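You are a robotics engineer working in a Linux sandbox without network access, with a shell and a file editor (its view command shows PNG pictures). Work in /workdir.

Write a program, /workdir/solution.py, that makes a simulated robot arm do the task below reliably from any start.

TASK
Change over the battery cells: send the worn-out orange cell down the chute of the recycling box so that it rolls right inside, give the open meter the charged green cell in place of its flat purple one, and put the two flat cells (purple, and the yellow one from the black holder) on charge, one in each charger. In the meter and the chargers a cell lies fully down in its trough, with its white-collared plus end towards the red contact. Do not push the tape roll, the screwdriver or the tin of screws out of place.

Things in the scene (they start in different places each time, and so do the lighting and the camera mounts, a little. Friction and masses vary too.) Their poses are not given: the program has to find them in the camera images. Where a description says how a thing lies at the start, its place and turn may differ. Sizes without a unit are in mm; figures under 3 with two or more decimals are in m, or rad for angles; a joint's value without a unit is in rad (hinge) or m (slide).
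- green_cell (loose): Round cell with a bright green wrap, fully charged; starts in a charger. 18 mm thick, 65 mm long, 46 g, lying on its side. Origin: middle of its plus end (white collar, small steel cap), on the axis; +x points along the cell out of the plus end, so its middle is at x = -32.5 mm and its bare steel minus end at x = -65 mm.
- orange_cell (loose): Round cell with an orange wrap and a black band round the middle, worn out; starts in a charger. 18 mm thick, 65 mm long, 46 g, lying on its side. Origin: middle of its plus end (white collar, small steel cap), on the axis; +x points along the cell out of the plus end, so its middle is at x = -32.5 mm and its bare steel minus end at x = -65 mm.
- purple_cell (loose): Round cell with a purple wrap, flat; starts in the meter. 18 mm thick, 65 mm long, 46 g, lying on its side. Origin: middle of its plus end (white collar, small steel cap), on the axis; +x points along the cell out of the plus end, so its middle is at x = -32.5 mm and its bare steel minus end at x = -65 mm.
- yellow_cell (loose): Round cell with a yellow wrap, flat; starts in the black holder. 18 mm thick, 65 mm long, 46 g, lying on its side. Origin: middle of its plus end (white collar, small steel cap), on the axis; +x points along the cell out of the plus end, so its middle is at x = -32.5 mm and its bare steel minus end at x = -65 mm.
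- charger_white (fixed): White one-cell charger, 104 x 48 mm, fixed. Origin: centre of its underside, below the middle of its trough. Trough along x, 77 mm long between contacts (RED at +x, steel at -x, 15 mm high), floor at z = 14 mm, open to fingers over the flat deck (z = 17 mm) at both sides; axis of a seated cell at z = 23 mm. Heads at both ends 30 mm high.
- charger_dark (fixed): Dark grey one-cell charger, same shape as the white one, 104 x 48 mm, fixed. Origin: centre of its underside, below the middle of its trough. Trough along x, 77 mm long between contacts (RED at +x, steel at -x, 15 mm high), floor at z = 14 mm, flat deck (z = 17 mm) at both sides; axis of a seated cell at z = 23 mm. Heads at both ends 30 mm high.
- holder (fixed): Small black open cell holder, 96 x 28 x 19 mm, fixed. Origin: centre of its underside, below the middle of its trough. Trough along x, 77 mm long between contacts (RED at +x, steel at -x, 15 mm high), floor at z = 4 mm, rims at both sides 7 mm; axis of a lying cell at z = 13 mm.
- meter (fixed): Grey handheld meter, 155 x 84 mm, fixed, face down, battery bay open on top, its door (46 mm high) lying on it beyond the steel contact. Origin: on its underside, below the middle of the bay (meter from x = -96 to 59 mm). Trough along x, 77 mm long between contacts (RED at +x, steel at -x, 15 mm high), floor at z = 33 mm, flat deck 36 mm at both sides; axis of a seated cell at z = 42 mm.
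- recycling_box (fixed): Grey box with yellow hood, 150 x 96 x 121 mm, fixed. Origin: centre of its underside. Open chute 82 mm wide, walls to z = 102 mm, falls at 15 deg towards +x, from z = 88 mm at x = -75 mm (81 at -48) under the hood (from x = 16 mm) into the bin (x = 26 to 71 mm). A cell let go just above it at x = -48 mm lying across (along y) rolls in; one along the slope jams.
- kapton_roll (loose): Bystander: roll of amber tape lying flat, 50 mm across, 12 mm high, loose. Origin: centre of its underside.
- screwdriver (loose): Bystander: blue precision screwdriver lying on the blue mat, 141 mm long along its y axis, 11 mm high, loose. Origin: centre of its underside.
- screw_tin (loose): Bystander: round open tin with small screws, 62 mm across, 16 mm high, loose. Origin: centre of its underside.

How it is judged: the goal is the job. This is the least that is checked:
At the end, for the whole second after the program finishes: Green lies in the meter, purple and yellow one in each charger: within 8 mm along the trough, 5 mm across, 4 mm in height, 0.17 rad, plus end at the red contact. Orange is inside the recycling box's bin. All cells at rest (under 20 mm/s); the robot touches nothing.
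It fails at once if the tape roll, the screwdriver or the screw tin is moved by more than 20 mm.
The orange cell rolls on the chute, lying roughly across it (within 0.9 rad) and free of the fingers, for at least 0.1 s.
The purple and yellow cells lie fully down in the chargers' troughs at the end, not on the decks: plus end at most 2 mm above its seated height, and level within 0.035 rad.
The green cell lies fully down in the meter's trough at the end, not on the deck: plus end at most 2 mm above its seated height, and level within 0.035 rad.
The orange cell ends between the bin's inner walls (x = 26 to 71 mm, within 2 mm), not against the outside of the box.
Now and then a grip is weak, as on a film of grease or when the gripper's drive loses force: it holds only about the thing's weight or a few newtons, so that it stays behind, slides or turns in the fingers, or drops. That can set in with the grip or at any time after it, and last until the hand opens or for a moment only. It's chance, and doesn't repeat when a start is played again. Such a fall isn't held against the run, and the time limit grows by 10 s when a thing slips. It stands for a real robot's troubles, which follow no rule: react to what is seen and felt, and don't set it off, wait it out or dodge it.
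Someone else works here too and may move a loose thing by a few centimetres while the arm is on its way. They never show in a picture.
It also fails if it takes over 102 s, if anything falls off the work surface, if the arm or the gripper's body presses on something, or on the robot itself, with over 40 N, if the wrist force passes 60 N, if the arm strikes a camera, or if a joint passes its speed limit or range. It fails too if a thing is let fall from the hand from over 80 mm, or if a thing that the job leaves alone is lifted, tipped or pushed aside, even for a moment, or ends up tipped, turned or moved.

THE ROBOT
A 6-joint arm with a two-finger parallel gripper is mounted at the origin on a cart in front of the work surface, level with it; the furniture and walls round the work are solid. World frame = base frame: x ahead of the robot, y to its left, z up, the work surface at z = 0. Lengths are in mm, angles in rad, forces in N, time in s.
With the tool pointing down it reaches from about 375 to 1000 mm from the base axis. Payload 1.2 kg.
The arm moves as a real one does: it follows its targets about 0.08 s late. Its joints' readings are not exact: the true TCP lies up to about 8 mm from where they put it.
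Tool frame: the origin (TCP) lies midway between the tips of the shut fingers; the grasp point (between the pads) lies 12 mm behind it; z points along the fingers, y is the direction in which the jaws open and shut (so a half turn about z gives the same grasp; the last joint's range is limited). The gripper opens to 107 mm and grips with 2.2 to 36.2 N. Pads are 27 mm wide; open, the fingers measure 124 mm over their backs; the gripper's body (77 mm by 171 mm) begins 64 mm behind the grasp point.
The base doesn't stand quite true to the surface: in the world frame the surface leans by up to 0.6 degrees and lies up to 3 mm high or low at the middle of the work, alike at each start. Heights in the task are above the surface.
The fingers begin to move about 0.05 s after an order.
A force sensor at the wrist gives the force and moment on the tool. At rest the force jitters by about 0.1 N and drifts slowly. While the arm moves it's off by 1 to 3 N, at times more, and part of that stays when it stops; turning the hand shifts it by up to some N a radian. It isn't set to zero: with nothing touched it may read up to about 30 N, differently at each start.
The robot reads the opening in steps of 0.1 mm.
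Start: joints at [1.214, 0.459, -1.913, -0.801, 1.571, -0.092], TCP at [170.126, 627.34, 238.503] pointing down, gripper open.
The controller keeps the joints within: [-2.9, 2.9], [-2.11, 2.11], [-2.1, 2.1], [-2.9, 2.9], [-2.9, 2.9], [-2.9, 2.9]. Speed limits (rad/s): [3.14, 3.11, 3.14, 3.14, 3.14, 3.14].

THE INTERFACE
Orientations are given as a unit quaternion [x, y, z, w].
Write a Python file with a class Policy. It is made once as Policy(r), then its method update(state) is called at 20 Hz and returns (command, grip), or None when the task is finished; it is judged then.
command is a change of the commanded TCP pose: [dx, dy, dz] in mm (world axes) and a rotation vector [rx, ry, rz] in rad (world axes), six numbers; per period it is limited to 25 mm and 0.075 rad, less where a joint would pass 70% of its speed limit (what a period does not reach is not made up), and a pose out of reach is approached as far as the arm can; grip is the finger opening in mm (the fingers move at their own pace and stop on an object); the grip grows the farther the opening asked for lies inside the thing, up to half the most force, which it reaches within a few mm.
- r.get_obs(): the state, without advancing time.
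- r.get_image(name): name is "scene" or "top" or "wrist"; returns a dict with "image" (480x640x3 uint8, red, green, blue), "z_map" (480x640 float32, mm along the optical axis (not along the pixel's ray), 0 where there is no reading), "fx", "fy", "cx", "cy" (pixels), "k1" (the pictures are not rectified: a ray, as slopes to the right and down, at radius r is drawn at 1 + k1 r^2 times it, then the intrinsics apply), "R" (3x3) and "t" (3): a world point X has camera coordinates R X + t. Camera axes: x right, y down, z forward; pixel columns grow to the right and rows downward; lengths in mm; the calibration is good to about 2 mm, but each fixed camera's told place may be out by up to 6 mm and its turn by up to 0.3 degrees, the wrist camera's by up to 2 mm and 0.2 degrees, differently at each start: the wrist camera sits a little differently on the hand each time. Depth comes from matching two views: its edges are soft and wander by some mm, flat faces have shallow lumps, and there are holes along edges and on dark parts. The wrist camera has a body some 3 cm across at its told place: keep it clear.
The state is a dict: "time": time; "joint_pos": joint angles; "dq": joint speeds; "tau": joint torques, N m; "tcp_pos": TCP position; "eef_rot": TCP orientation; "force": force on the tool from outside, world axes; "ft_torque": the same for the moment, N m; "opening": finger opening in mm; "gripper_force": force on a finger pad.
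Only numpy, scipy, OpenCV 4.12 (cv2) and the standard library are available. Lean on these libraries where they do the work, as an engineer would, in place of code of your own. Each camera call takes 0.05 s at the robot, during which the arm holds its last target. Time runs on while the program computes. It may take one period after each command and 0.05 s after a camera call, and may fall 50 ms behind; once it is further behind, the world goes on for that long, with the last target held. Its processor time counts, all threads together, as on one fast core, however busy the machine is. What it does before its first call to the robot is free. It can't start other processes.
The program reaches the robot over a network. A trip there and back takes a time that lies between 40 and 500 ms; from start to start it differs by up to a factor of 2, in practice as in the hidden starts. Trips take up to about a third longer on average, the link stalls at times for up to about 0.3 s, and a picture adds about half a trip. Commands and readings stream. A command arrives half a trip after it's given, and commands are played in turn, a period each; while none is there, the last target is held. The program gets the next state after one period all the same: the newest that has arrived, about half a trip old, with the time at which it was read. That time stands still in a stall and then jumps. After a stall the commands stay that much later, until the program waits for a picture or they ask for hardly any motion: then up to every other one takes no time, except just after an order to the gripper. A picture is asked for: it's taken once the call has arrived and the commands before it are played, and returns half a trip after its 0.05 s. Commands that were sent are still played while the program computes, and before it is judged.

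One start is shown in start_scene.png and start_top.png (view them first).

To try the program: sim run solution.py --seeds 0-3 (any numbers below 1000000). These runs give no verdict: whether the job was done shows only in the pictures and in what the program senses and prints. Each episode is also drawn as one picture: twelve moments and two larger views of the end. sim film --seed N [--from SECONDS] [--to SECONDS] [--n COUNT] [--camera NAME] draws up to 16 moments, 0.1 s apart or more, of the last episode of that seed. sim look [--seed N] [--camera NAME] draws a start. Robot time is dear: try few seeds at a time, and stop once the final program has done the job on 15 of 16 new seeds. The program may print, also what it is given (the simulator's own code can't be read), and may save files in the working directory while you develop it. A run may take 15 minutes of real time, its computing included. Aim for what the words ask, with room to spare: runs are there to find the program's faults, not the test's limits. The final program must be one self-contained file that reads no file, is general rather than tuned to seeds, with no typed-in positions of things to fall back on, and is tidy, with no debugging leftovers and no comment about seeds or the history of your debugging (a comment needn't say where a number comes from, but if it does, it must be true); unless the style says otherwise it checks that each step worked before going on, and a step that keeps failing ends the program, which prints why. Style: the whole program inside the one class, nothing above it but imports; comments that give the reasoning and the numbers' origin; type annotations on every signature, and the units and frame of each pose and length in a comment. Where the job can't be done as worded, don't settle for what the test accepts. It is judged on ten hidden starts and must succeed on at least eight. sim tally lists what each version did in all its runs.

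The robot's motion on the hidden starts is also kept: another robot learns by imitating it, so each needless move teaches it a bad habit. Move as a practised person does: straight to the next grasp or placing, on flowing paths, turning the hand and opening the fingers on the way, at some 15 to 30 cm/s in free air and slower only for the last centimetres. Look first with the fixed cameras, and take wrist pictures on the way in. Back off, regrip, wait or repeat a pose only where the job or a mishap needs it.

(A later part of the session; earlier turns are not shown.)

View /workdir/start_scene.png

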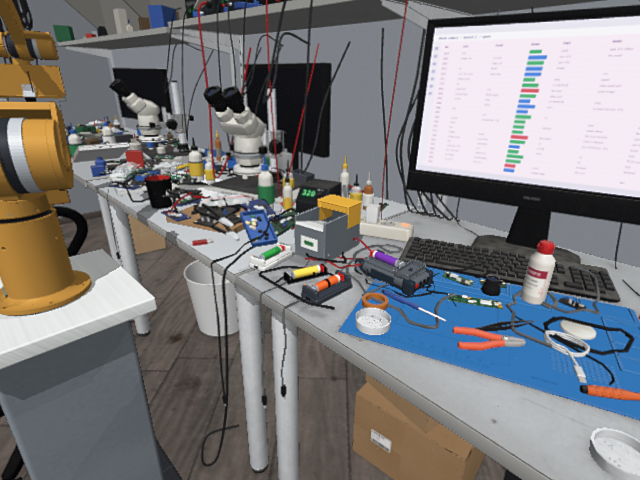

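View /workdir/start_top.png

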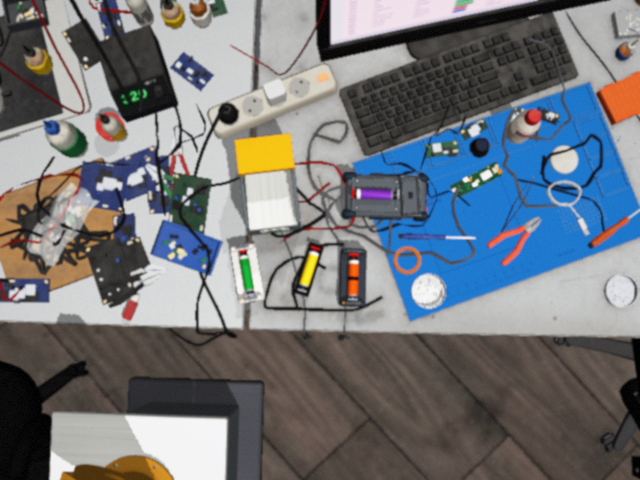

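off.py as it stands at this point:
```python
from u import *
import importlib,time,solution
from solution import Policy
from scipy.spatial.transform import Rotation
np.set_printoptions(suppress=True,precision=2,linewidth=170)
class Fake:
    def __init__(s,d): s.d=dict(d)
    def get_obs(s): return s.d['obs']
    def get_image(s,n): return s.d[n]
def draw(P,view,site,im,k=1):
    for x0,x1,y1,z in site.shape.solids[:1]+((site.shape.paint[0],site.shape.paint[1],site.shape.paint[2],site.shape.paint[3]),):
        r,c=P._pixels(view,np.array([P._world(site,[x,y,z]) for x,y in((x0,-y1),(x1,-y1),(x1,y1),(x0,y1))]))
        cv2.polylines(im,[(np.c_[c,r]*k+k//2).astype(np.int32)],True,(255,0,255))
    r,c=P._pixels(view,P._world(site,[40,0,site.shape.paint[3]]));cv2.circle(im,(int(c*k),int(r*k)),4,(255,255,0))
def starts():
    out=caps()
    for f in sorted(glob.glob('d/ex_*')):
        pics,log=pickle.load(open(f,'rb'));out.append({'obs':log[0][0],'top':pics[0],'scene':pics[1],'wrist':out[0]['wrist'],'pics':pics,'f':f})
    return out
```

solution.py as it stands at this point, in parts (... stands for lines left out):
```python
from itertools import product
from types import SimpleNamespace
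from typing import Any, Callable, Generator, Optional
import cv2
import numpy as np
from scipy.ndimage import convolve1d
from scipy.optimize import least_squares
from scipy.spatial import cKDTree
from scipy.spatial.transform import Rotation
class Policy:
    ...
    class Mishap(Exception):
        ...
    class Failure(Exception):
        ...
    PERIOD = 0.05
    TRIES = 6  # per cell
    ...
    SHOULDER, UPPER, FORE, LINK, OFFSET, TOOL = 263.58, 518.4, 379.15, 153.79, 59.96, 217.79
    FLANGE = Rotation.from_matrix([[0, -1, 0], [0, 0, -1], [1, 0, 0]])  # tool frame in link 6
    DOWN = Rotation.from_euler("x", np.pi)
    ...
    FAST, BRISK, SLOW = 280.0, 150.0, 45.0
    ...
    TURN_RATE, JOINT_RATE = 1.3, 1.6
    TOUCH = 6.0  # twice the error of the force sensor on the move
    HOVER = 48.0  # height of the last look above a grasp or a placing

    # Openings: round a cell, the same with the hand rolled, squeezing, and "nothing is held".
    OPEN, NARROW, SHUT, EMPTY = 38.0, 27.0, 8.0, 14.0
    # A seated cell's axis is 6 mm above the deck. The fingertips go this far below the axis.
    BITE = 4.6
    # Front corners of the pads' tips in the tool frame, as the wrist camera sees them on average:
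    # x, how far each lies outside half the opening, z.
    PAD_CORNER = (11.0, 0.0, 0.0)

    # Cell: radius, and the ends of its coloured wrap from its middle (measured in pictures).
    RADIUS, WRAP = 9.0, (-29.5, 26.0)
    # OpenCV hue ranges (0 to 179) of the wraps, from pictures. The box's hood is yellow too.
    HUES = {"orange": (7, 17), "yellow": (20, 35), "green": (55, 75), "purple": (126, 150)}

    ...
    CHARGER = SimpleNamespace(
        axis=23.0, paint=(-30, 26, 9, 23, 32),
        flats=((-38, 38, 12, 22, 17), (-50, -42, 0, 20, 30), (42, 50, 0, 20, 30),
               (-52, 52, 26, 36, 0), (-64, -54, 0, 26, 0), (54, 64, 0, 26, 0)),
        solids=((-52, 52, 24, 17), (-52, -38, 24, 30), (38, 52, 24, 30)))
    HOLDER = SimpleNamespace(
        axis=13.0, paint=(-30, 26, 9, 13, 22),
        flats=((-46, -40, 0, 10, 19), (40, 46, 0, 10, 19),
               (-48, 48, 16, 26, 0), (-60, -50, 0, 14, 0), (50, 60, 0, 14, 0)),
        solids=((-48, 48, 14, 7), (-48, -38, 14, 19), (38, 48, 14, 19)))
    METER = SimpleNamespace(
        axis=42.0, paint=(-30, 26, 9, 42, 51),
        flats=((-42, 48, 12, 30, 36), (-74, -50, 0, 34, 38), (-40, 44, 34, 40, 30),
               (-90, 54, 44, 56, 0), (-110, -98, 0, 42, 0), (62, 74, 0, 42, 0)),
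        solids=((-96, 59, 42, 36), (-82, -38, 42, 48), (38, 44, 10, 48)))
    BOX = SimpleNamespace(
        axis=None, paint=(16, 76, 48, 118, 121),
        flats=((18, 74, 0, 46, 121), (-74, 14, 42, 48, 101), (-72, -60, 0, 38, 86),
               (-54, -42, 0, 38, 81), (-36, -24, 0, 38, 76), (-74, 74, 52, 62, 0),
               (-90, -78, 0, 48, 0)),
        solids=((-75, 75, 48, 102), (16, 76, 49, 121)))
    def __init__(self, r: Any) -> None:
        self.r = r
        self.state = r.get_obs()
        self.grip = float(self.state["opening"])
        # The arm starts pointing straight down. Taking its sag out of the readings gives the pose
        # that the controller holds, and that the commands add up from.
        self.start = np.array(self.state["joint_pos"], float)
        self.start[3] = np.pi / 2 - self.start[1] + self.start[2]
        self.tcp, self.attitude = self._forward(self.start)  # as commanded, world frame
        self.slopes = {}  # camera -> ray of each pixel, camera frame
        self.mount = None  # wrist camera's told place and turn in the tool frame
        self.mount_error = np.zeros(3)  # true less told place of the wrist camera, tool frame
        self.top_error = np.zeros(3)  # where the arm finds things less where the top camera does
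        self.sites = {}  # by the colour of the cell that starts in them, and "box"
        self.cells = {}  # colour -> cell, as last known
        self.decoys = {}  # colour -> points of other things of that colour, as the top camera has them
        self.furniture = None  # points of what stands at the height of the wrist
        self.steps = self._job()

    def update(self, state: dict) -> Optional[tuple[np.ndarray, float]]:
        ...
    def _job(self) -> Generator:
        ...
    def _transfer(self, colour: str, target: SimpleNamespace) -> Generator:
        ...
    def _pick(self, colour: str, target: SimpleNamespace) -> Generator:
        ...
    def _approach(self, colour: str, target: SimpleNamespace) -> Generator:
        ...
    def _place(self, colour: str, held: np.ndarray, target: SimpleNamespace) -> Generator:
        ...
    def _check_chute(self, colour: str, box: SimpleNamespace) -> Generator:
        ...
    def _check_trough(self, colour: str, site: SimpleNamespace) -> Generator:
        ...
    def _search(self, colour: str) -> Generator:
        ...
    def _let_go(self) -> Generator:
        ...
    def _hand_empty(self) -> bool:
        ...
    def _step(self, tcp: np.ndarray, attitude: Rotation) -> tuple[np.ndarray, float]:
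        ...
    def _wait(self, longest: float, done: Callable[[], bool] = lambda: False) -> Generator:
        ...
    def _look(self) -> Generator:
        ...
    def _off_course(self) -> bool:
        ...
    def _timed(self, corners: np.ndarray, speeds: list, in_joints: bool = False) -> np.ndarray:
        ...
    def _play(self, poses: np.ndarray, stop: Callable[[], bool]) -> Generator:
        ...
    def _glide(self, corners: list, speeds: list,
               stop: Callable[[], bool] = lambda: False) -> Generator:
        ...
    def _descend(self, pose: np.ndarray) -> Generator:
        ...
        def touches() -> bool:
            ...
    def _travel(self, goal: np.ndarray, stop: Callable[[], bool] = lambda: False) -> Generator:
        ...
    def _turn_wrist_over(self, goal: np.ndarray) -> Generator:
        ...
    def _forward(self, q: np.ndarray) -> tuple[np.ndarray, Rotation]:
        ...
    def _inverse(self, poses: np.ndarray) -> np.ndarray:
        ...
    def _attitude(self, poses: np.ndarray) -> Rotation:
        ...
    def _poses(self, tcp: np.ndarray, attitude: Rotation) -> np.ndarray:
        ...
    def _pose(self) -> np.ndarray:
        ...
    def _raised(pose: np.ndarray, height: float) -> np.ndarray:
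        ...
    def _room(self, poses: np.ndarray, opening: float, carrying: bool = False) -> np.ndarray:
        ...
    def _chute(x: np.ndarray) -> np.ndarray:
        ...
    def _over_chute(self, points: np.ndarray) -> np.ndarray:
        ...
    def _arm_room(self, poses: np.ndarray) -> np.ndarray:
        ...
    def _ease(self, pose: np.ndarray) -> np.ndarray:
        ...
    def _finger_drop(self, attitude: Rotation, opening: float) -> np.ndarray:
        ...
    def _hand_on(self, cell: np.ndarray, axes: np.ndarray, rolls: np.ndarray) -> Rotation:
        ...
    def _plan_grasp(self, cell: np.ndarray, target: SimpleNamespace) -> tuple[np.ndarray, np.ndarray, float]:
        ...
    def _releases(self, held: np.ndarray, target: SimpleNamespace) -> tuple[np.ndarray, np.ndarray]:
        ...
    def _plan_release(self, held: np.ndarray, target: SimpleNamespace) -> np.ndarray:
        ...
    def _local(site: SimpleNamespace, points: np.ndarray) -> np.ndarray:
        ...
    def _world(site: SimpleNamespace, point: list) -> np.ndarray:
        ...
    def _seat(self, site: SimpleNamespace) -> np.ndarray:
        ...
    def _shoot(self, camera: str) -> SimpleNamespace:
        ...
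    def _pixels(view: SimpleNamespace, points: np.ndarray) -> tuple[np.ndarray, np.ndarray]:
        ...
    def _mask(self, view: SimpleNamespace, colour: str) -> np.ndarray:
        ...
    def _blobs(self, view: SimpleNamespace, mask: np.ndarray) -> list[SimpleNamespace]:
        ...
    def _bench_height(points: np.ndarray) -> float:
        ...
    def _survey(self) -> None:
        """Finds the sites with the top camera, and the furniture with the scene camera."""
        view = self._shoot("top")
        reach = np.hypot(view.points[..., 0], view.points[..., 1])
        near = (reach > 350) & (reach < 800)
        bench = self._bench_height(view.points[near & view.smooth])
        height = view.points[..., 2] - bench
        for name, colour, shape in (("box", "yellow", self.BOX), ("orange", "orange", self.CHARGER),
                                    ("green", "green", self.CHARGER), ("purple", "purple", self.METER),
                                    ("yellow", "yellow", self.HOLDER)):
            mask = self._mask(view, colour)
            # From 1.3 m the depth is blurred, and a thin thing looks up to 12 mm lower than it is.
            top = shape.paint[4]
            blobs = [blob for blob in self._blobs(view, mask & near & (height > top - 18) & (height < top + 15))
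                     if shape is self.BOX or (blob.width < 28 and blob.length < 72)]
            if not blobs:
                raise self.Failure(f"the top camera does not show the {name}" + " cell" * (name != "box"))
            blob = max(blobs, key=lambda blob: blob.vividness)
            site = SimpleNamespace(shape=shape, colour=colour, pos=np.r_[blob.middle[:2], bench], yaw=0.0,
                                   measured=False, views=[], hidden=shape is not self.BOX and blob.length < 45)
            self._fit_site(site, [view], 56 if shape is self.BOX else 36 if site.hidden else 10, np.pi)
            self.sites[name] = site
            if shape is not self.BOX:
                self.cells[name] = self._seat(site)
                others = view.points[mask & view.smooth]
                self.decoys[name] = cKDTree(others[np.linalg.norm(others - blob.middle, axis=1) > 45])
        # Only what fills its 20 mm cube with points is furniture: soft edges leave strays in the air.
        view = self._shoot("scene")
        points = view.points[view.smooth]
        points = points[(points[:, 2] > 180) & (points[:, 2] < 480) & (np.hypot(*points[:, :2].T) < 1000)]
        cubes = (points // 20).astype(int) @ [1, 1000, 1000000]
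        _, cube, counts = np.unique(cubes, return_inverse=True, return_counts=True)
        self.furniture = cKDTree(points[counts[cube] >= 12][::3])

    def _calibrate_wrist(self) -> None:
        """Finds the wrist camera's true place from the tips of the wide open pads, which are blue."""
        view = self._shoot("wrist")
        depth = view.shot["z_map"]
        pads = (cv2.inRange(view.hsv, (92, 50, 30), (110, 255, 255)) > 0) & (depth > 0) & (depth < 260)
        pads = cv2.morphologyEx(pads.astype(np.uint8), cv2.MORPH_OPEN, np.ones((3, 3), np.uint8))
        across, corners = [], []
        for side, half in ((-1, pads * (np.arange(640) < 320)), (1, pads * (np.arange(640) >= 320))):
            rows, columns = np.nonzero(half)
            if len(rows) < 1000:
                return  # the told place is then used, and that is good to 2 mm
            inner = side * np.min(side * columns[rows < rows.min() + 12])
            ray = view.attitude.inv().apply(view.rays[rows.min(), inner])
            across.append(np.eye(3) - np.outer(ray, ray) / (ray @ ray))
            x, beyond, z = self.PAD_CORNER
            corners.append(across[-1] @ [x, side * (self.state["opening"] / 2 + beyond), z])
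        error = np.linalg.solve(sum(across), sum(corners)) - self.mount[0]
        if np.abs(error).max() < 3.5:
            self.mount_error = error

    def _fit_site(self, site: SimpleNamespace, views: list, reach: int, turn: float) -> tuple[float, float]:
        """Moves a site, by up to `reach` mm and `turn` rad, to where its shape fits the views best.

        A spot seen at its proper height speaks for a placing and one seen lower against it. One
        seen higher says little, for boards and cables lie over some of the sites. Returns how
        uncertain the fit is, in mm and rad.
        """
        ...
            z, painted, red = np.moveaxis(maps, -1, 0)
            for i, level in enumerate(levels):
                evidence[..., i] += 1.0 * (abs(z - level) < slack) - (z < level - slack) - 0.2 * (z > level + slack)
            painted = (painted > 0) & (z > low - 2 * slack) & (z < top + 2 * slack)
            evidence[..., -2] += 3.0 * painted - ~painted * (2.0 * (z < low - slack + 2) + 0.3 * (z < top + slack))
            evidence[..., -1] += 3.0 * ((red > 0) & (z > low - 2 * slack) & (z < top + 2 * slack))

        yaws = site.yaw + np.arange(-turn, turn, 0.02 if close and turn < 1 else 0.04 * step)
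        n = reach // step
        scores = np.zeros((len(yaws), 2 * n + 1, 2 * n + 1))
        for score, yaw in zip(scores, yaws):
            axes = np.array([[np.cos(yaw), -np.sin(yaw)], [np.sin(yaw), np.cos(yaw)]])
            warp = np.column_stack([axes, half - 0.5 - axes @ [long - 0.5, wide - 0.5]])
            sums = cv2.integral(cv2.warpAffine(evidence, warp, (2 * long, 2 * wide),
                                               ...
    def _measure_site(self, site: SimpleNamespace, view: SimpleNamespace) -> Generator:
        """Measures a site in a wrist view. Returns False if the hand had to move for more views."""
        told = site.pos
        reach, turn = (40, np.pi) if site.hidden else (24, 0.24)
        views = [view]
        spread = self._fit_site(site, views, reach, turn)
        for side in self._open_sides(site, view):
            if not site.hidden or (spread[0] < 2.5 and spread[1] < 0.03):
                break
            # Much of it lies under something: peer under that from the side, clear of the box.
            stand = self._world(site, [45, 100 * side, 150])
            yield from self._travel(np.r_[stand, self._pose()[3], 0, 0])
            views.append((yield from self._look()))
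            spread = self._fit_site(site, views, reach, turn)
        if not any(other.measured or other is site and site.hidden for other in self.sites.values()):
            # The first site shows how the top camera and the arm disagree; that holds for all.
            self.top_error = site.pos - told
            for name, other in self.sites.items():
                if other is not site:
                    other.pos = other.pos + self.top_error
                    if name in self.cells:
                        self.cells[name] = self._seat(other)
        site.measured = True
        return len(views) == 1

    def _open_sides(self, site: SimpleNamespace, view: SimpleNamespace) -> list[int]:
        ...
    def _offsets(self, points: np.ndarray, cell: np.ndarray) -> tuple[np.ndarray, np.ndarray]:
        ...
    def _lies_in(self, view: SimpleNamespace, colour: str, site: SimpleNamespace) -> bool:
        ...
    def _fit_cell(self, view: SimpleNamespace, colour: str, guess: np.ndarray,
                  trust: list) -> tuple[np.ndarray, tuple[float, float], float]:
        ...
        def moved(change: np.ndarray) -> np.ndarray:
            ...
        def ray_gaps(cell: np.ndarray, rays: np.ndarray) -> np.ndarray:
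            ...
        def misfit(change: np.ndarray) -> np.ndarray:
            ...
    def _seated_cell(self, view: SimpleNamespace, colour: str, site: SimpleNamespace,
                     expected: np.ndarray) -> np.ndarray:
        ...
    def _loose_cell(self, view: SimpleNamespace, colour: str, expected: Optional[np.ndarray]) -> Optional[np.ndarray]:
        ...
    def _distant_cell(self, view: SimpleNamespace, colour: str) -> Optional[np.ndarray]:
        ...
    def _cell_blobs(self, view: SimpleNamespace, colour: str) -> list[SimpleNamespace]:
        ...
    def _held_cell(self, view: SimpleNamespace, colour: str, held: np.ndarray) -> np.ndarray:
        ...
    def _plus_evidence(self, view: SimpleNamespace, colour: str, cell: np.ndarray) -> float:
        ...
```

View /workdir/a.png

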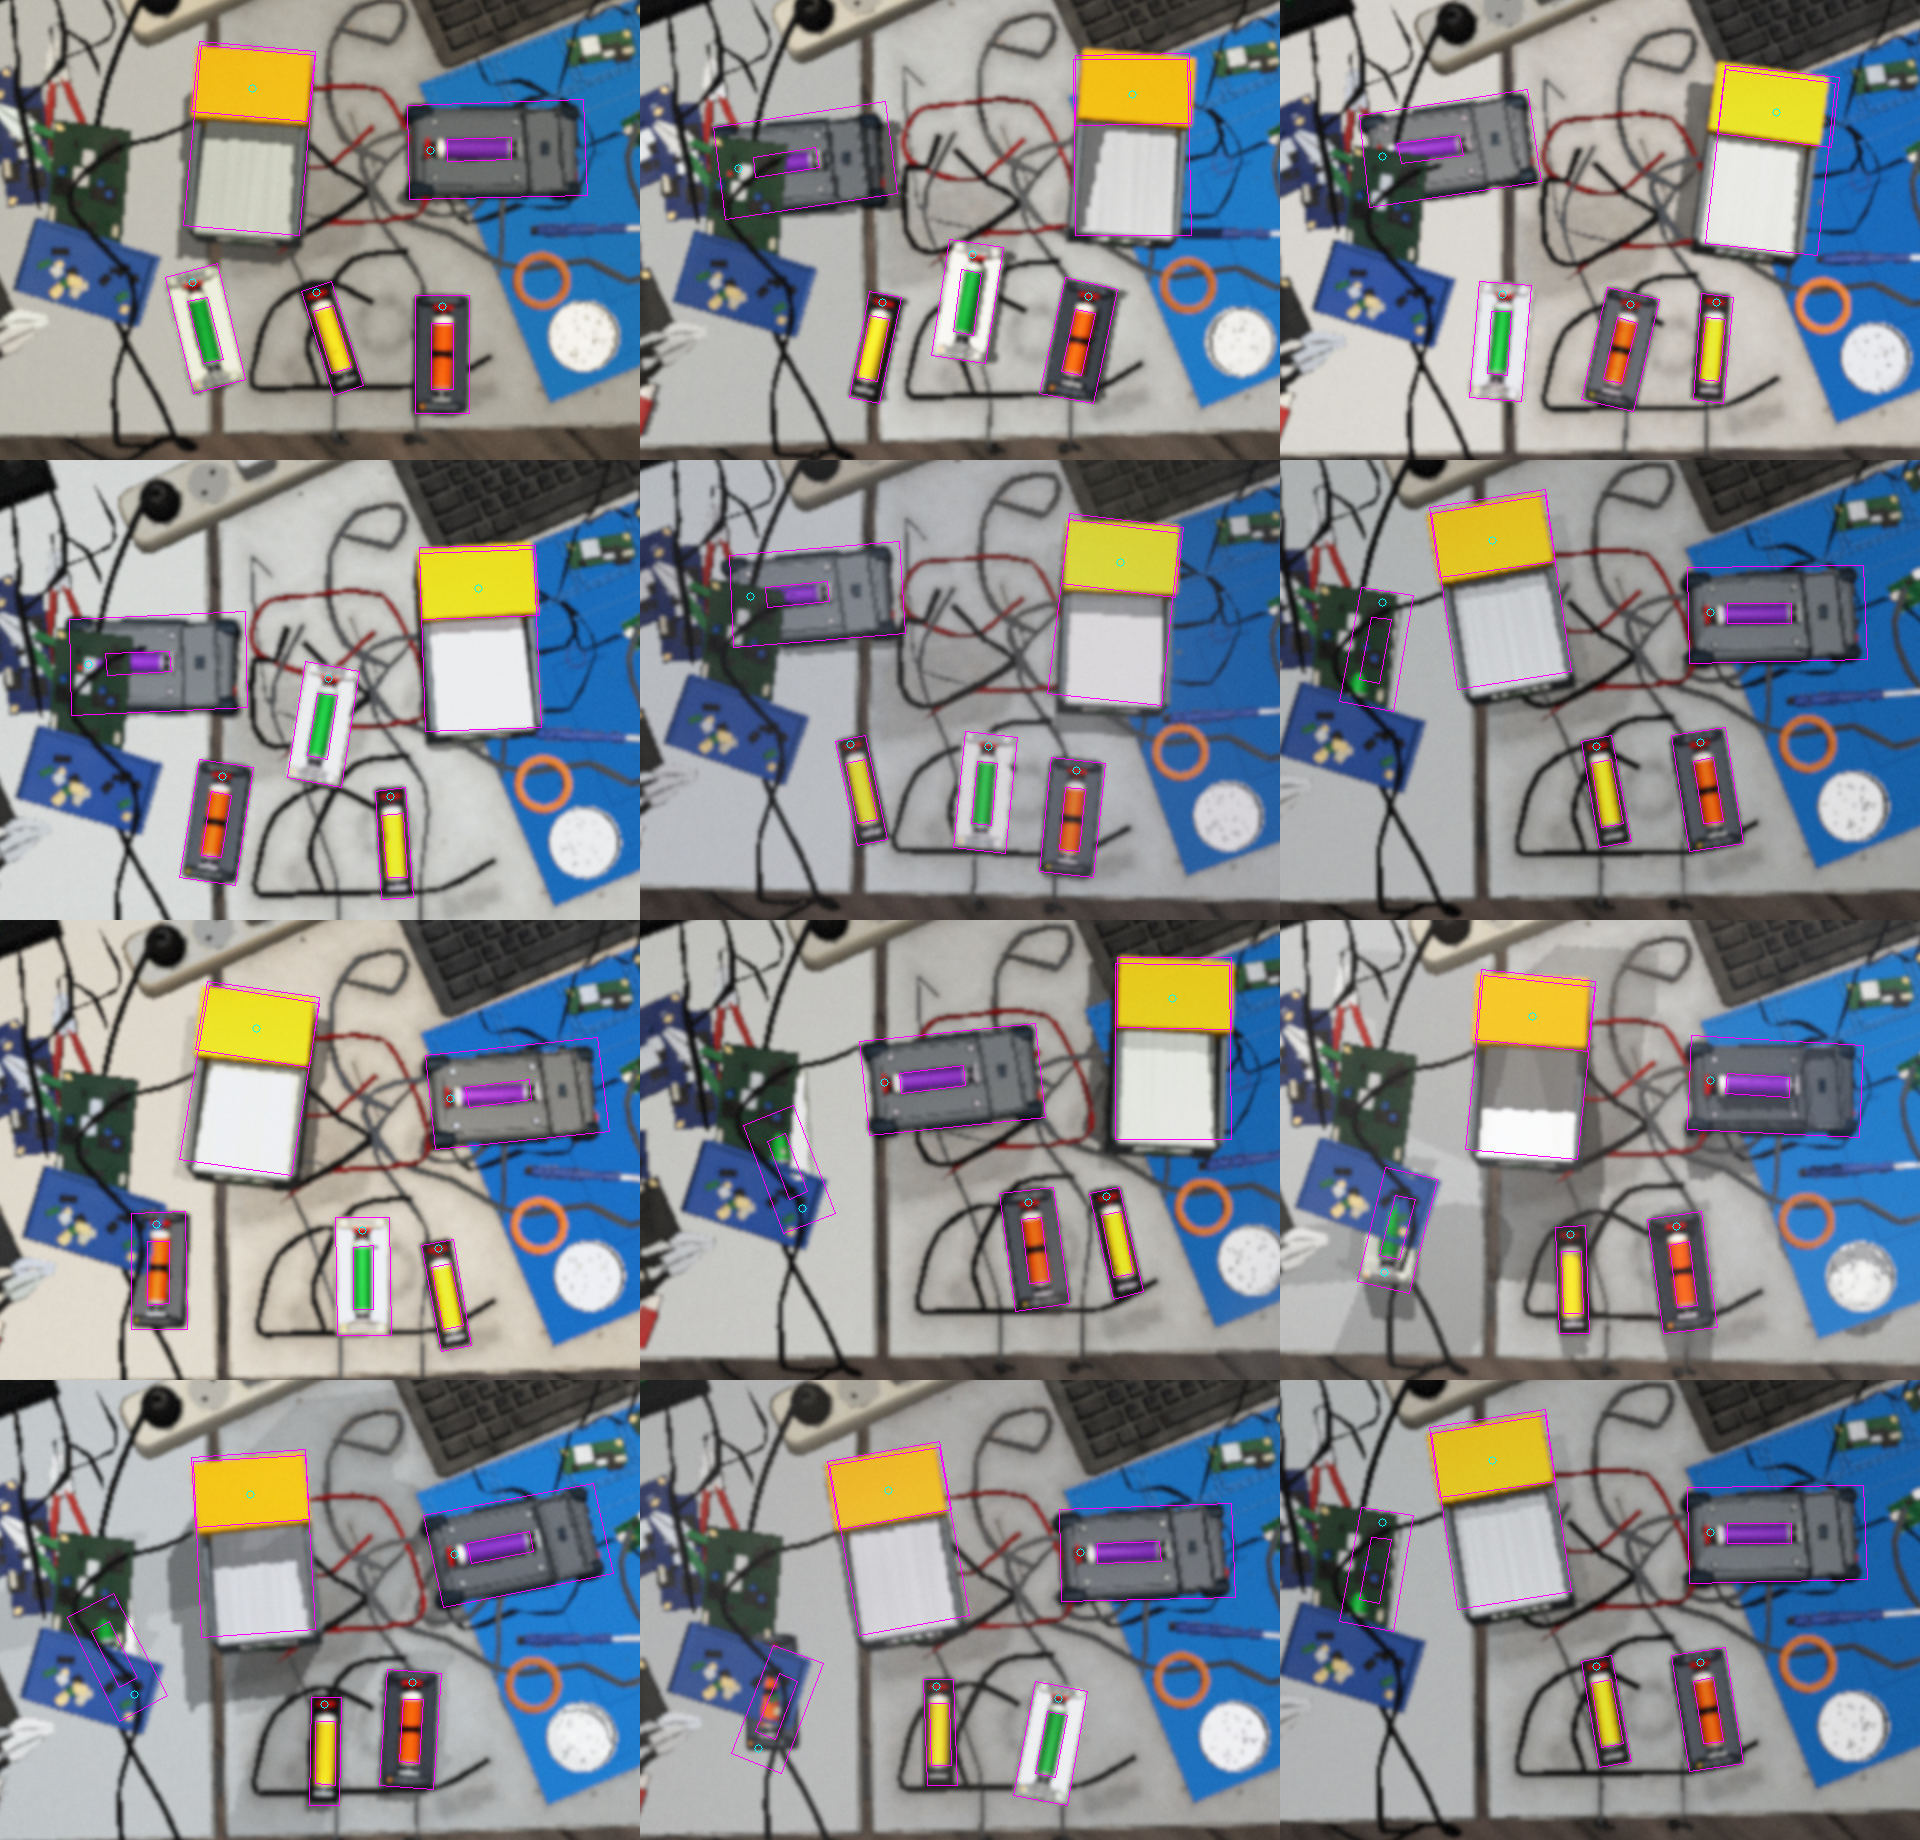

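```bash
cd /workdir; python3 - <<'E'
s=open('solution.py').read()
def rep(a,b):
    global s
    assert s.count(a)==1,(s.count(a),a)
    s=s.replace(a,b)
rep("""    # x, how far each lies outside half the opening, z.
    PAD_CORNER = (11.0, 0.0, 0.0)""","""    # x, y midway between the two, z.
    PAD_CORNER = (11.2, -0.6, -2.1)""")
rep("""            x, beyond, z = self.PAD_CORNER
            corners.append(across[-1] @ [x, side * (self.state["opening"] / 2 + beyond), z])""",
"""            corners.append(across[-1] @ np.add(self.PAD_CORNER, [0, side * self.state["opening"] / 2, 0]))""")
rep("""        self.r = r
""","""        cv2.setNumThreads(1)  # the time of every thread counts
        self.r = r
""")
rep("""                                   measured=False, views=[], hidden=shape is not self.BOX and blob.length < 45)
            self._fit_site(site, [view], 56 if shape is self.BOX else 36 if site.hidden else 10, np.pi)
            self.sites[name] = site
            if shape is not self.BOX:
                self.cells[name] = self._seat(site)
                others = view.points[mask & view.smooth]
                self.decoys[name] = cKDTree(others[np.linalg.norm(others - blob.middle, axis=1) > 45])
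""","""                                   measured=False, hidden=shape is not self.BOX and blob.length < 45)
            self.sites[name] = site
            if shape is not self.BOX:
                others = view.points[mask & view.smooth]
                self.decoys[name] = cKDTree(others[np.linalg.norm(others - blob.middle, axis=1) > 45])
        facing = []
        for name, site in sorted(self.sites.items(), key=lambda item: item[1].hidden):
            small = site.shape in (self.CHARGER, self.HOLDER)
            if site.hidden and small and facing:
                # Too little shows to tell how it lies. It is taken to face roughly as its
                # neighbours do, until its cell is in the hand and the collar can be seen.
                site.yaw = float(np.angle(np.mean(np.exp(1j * np.array(facing)))))
                self._fit_site(site, [view], 30, 0.2, 0.1)
            else:
                self._fit_site(site, [view], 56 if name == "box" else 30 if site.hidden else 8, np.pi, np.pi / 24)
                self._fit_site(site, [view], 8, 0.12, 0.03)
                facing += [site.yaw] * small
            if name != "box":
                self.cells[name] = self._seat(site)
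""")
rep("reach: int, turn: float) -> tuple[float, float]:","reach: int, turn: float,\n                  turn_step: float) -> tuple[float, float]:")
rep("np.arange(-turn, turn, 0.02 if close and turn < 1 else 0.04 * step)","np.arange(-turn, turn + 1e-6, turn_step)")
rep("reach, turn = (40, np.pi) if site.hidden else (24, 0.24)","reach, turn = (36, 0.6) if site.hidden else (24, 0.16)")
s=s.replace("views, reach, turn)","views, reach, turn, 0.02)")
open('solution.py','w').write(s)
E
cat > t8.py <<'E'
from off import *
import copy
ims=[]
for d in starts():
    if 'f' not in d or d['f'][-8:-4] in('1808','2168'):continue
    F=Fake(d);P=Policy(F);P._survey();P._shoot('wrist')
    for p in d['pics'][2:]:
        n=p['tag'].rstrip('0123456789mt').replace('hood','box')
        if n.endswith('up') or n.endswith('held'):
            n=n.replace('up','').replace('held','');F.d['wrist']=p;v=P._shoot('wrist');t=time.process_time()
            h=P._held_cell(v,n,np.array([[0,0,-4.6],[-1,0,0]]));print('  held',p['tag'],h.ravel(),round(time.process_time()-t,3),P._plus_evidence(v,n,v.attitude.apply(h)+[v.tcp,np.zeros(3)]));continue
        if n not in P.sites:continue
        F.d['wrist']=p;t=time.process_time();v=P._shoot('wrist');t1=time.process_time();s=copy.copy(P.sites[n])
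        sp=P._fit_site(s,[v],*((36,.6) if s.hidden else (24,.16)),.02);t2=time.process_time()
        o=f"{d['f']} {p['tag']} {s.pos} {s.yaw:.3f} sp {sp[0]:.1f} {sp[1]:.3f}"
        if n!='box':
            o+=f' in={P._lies_in(v,n,s)}';c,e,sh=P._fit_cell(v,n,P._seat(s),[2,2,.04,.002]);t3=time.process_time()
            o+=f' | {P._local(s,c[0])} {np.arctan2(c[1,1],c[1,0]):.3f} {np.array(e)} {sh:.2f} plus {P._plus_evidence(v,n,c):.2f} t {t1-t:.3f} {t2-t1:.3f} {t3-t2:.3f}'
            l=P._loose_cell(v,n,None); o+=f' loose {None if l is None else l.ravel()}'
        print(o)
        if p['tag'][-2:] in('45','55') or n=='box':
            im=p['image'][...,::-1].copy();draw(P,v,s,im);ims.append(im)
ims+=[ims[0]*0]*(12-len(ims))
cv2.imwrite('a.png',np.vstack([np.hstack(ims[i:i+3]) for i in range(0,12,3)]))
E
OMP_NUM_THREADS=1 OPENBLAS_NUM_THREADS=1 python3 t8.py
```

View /workdir/a.png

```text
d/ex_1962.pkl orange150 [ 401.7  -385.62   -3.91] -0.215 sp 0.8 0.019 in=True | [-0.   -0.39 22.8 ] -0.217 [-28.88  26.25] 1.00 plus 0.64 t 0.005 0.031 0.016 loose [ 402.   -386.09   18.85    0.98   -0.21   -0.01]
d/ex_1962.pkl orange55m [ 401.23 -385.45   -3.76] -0.227 sp 0.9 0.019 in=True | [-0.   -0.29 22.83] -0.221 [-28.52  26.56] 1.00 plus 0.14 t 0.007 0.041 0.015 loose [ 401.92 -385.9    19.07    0.98   -0.22    0.  ]
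d/ex_1962.pkl orange55 [ 400.97 -385.49   -3.75] -0.222 sp 0.9 0.020 in=True | [ 0.   -0.19 22.83] -0.220 [-28.28  26.81] 1.00 plus 0.22 t 0.006 0.037 0.015 loose [ 401.9  -385.88   19.04    0.98   -0.22   -0.01]
  held orangeheld [-4.6   0.04 -8.48 -1.   -0.    0.02] 0.019 0.22187290311275415
  held orangeup [-4.62 -0.01 -8.46 -1.   -0.    0.02] 0.016 0.32058977869071825
d/ex_1962.pkl hood150 [ 539.2  -111.96   -4.88] -0.013 sp 0.6 0.010
d/ex_1962.pkl purple150 [ 557.27 -444.84   -5.2 ] 1.503 sp 4.7 0.029 in=True | [-0.    0.44 41.13] 1.603 [-18.83  36.34] 1.00 plus 0.20 t 0.006 0.059 0.016 loose [ 556.49 -434.28   35.91   -0.03    1.      0.01]
d/ex_1962.pkl purple55m [ 555.27 -443.12   -5.28] 1.550 sp 4.4 0.027 in=True | [ 0.   -1.31 41.3 ] 1.604 [-20.6   34.61] 1.00 plus 0.26 t 0.007 0.076 0.017 loose [ 556.29 -434.35   36.03   -0.03    1.      0.01]
d/ex_1962.pkl purple55 [ 555.48 -440.84   -5.3 ] 1.545 sp 3.7 0.025 in=True | [-0.   -1.02 41.36] 1.605 [-22.88  32.28] 1.00 plus 0.24 t 0.006 0.060 0.017 loose [ 556.28 -434.39   36.06   -0.03    1.      0.01]
  held purpleheld [ 4.52 -0.19 -2.15 -0.97  0.   -0.26] 0.016 0.20840074496551395
  held purpleup [ 4.51 -0.16 -2.19 -0.97  0.   -0.26] 0.015 0.21136198669842846
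d/ex_1962.pkl green150 [ 439.11 -293.05   -4.02] -0.148 sp 0.8 0.019 in=True | [-0.   -0.36 22.6 ] -0.148 [-28.93  26.01] 1.00 plus 0.63 t 0.005 0.034 0.014 loose [ 439.25 -293.46   18.54    0.99   -0.15   -0.02]
d/ex_1962.pkl green55m [ 438.51 -292.98   -3.84] -0.156 sp 0.8 0.019 in=True | [-0.   -0.28 22.74] -0.158 [-28.49  26.37] 1.00 plus 0.59 t 0.006 0.037 0.013 loose [ 439.12 -293.35   18.86    0.99   -0.16   -0.01]
d/ex_1962.pkl green55 [ 438.61 -292.94   -3.86] -0.154 sp 0.8 0.019 in=True | [-0.   -0.3  22.72] -0.158 [-28.68  26.34] 1.00 plus 0.60 t 0.005 0.040 0.016 loose [ 439.12 -293.33   18.84    0.99   -0.16   -0.  ]
  held greenheld [-4.2  -0.11 -8.5  -1.   -0.    0.01] 0.016 0.23262229526875366
  held greenup [-4.21 -0.14 -8.49 -1.   -0.    0.01] 0.016 0.5439710787288518
d/ex_1962.pkl yellow150 [ 388.61 -192.99   -3.5 ] -0.231 sp 1.1 0.025 in=True | [ 0.   -0.36 12.74] -0.224 [-29.95  25.19] 1.00 plus 0.21 t 0.005 0.025 0.014 loose [ 387.85 -193.19    9.22    0.98   -0.22   -0.01]
d/ex_1962.pkl yellow55m [ 388.21 -192.85   -4.12] -0.240 sp 1.1 0.023 in=True | [ 0.   -0.11 13.61] -0.226 [-29.73  25.2 ] 1.00 plus 0.16 t 0.006 0.033 0.019 loose [ 387.66 -192.82    9.47    0.97   -0.22   -0.01]
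d/ex_1962.pkl yellow55 [ 388.1  -192.99   -4.05] -0.241 sp 1.0 0.023 in=True | [-0.    0.06 13.57] -0.226 [-29.69  25.34] 1.00 plus 0.13 t 0.006 0.031 0.016 loose [ 387.7  -192.83    9.53    0.97   -0.22   -0.  ]
  held yellowheld [-4.71  0.05 -8.66 -1.   -0.    0.03] 0.016 0.0
  held yellowup [-4.76 -0.1  -8.69 -1.   -0.    0.03] 0.016 0.0
d/ex_2028.pkl green130 [ 510.01 -110.18   -5.31] -0.111 sp 2.8 0.047 in=True | [ 0.   -0.3  22.86] -0.107 [-30.36  -8.66] 1.00 plus 0.00 t 0.005 0.094 0.013 loose [ 488.68 -108.41   17.65   -1.      0.01    0.03]
d/ex_2028.pkl green45 [ 509.51 -108.7    -4.97] -0.085 sp 2.1 0.049 in=True | [ 0.   -0.64 22.81] -0.064 [-29.8   -7.68] 1.00 plus 0.00 t 0.006 0.096 0.013 loose [ 489.01 -108.31   17.9    -0.99   -0.15   -0.  ]
d/ex_2028.pkl greent [ 509.98 -107.68   -5.23] -0.001 sp 2.8 0.043 in=True | [-0.    0.44 22.7 ] -0.003 [-29.2   -8.06] 1.00 plus 0.00 t 0.006 0.094 0.014 loose [ 488.94 -107.38   17.51   -0.99   -0.1     0.02]
d/ex_2030.pkl green130 [ 456.09 -120.96   -4.5 ] -0.170 sp 21.7 0.086 in=False | [ 0.  0. 23.] -0.170 [0. 0.] 0.00 plus 0.00 t 0.005 0.094 0.004 loose [496.17 -94.29  17.35  -0.91  -0.41  -0.11]
d/ex_2030.pkl green45 [518.95 -99.06  -4.5 ] -0.221 sp 4.0 0.065 in=True | [ 0.    2.65 22.72] -0.229 [-29.75 -14.01] 1.00 plus 0.00 t 0.006 0.098 0.015 loose [496.03 -90.63  18.41  -0.98   0.19   0.05]
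d/ex_2030.pkl greent [ 479.17 -110.31   -4.5 ] 0.784 sp 32.9 0.752 in=True | [ 0.   -0.24 23.53] 0.781 [17.89 32.49] 1.00 plus 0.00 t 0.007 0.100 0.011 loose [496.22 -94.16  18.87  -0.79  -0.61   0.03]
d/ex_2031.pkl green130 [ 422.55 -111.84   -4.99] -0.325 sp 1.6 0.050 in=True | [-0.    1.6  22.78] -0.294 [-29.1   18.67] 1.00 plus 0.00 t 0.005 0.093 0.015 loose [ 417.47 -106.51   17.63   -0.99    0.14    0.01]
d/ex_2031.pkl green45 [ 422.3  -110.96   -4.61] -0.313 sp 1.7 0.060 in=True | [-0.    5.25 22.7 ] -0.087 [-27.78  18.59] 1.00 plus 0.00 t 0.006 0.099 0.019 loose [ 417.49 -105.54   17.93   -1.      0.1     0.02]
d/ex_2031.pkl greent [ 423.02 -109.94   -4.21] -0.263 sp 1.8 0.067 in=True | [-0.    3.64 22.61] -0.126 [-28.09  18.33] 1.00 plus 0.00 t 0.006 0.098 0.017 loose [ 417.48 -105.33   18.33   -0.99    0.1     0.01]
d/ex_2032.pkl green130 [ 451.23 -121.98   -3.5 ] -0.281 sp 11.8 0.041 in=False | [ 0.  0. 23.] -0.281 [0. 0.] 0.00 plus 0.00 t 0.005 0.098 0.003 loose [491.97 -96.52  19.06  -1.    -0.03   0.07]
d/ex_2032.pkl green45 [ 514.37 -101.17   -4.11] -0.124 sp 4.4 0.083 in=True | [-0.    1.13 22.91] -0.126 [-29.39 -11.67] 1.00 plus 0.00 t 0.006 0.098 0.014 loose [492.56 -97.02  18.72  -0.99  -0.13   0.02]
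d/ex_2032.pkl greent [ 512.58 -100.4    -4.5 ] 0.037 sp 16.8 0.244 in=False | [-0.    3.65 22.83] 0.032 [-26.54  -9.09] 1.00 plus 0.00 t 0.006 0.099 0.015 loose [492.64 -97.52  18.3   -0.99  -0.13   0.01]
d/ex_2060.pkl orange130 [ 433.26 -117.97   -3.45] -0.270 sp 1.5 0.039 in=True | [ 0.    1.79 22.45] -0.268 [-30.69  12.66] 0.93 plus 0.00 t 0.005 0.108 0.018 loose [ 425.46 -110.75   18.74   -1.     -0.02    0.01]
d/ex_2060.pkl orange45 [ 433.75 -117.31   -3.36] -0.254 sp 1.4 0.043 in=True | [-0.    2.37 22.23] -0.245 [-30.16  13.09] 0.92 plus 0.00 t 0.006 0.103 0.018 loose [ 425.81 -110.61   18.78   -1.     -0.02    0.01]
d/ex_2060.pkl oranget [ 433.54 -116.5    -3.37] -0.231 sp 1.6 0.043 in=True | [-0.    2.4  22.29] -0.235 [-31.49  14.51] 0.92 plus 0.00 t 0.006 0.102 0.018 loose [ 425.9  -110.43   18.87   -1.     -0.      0.03]
d/ex_2064.pkl purple130 [ 556.99 -117.92   -7.06] 1.612 sp 1.4 0.032 in=True | [-0.   -0.31 41.7 ] 1.601 [-26.97  -5.93] 1.00 plus 0.00 t 0.006 0.152 0.014 loose [ 557.81 -132.64   34.68   -0.01    1.      0.01]
d/ex_2064.pkl purple45 [ 556.04 -114.92   -6.63] 1.573 sp 0.8 0.016 in=True | [-0.    0.16 41.74] 1.589 [-29.18  -7.8 ] 1.00 plus 0.00 t 0.006 0.169 0.014 loose [ 556.16 -131.61   35.1    -0.03    1.      0.  ]
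d/ex_2064.pkl purplet [ 555.87 -114.71   -5.86] 1.581 sp 1.1 0.022 in=True | [-0.    0.15 41.82] 1.597 [-29.04  -7.31] 1.00 plus 0.00 t 0.008 0.171 0.014 loose [ 556.14 -131.33   35.88   -0.04    1.     -0.03]
```

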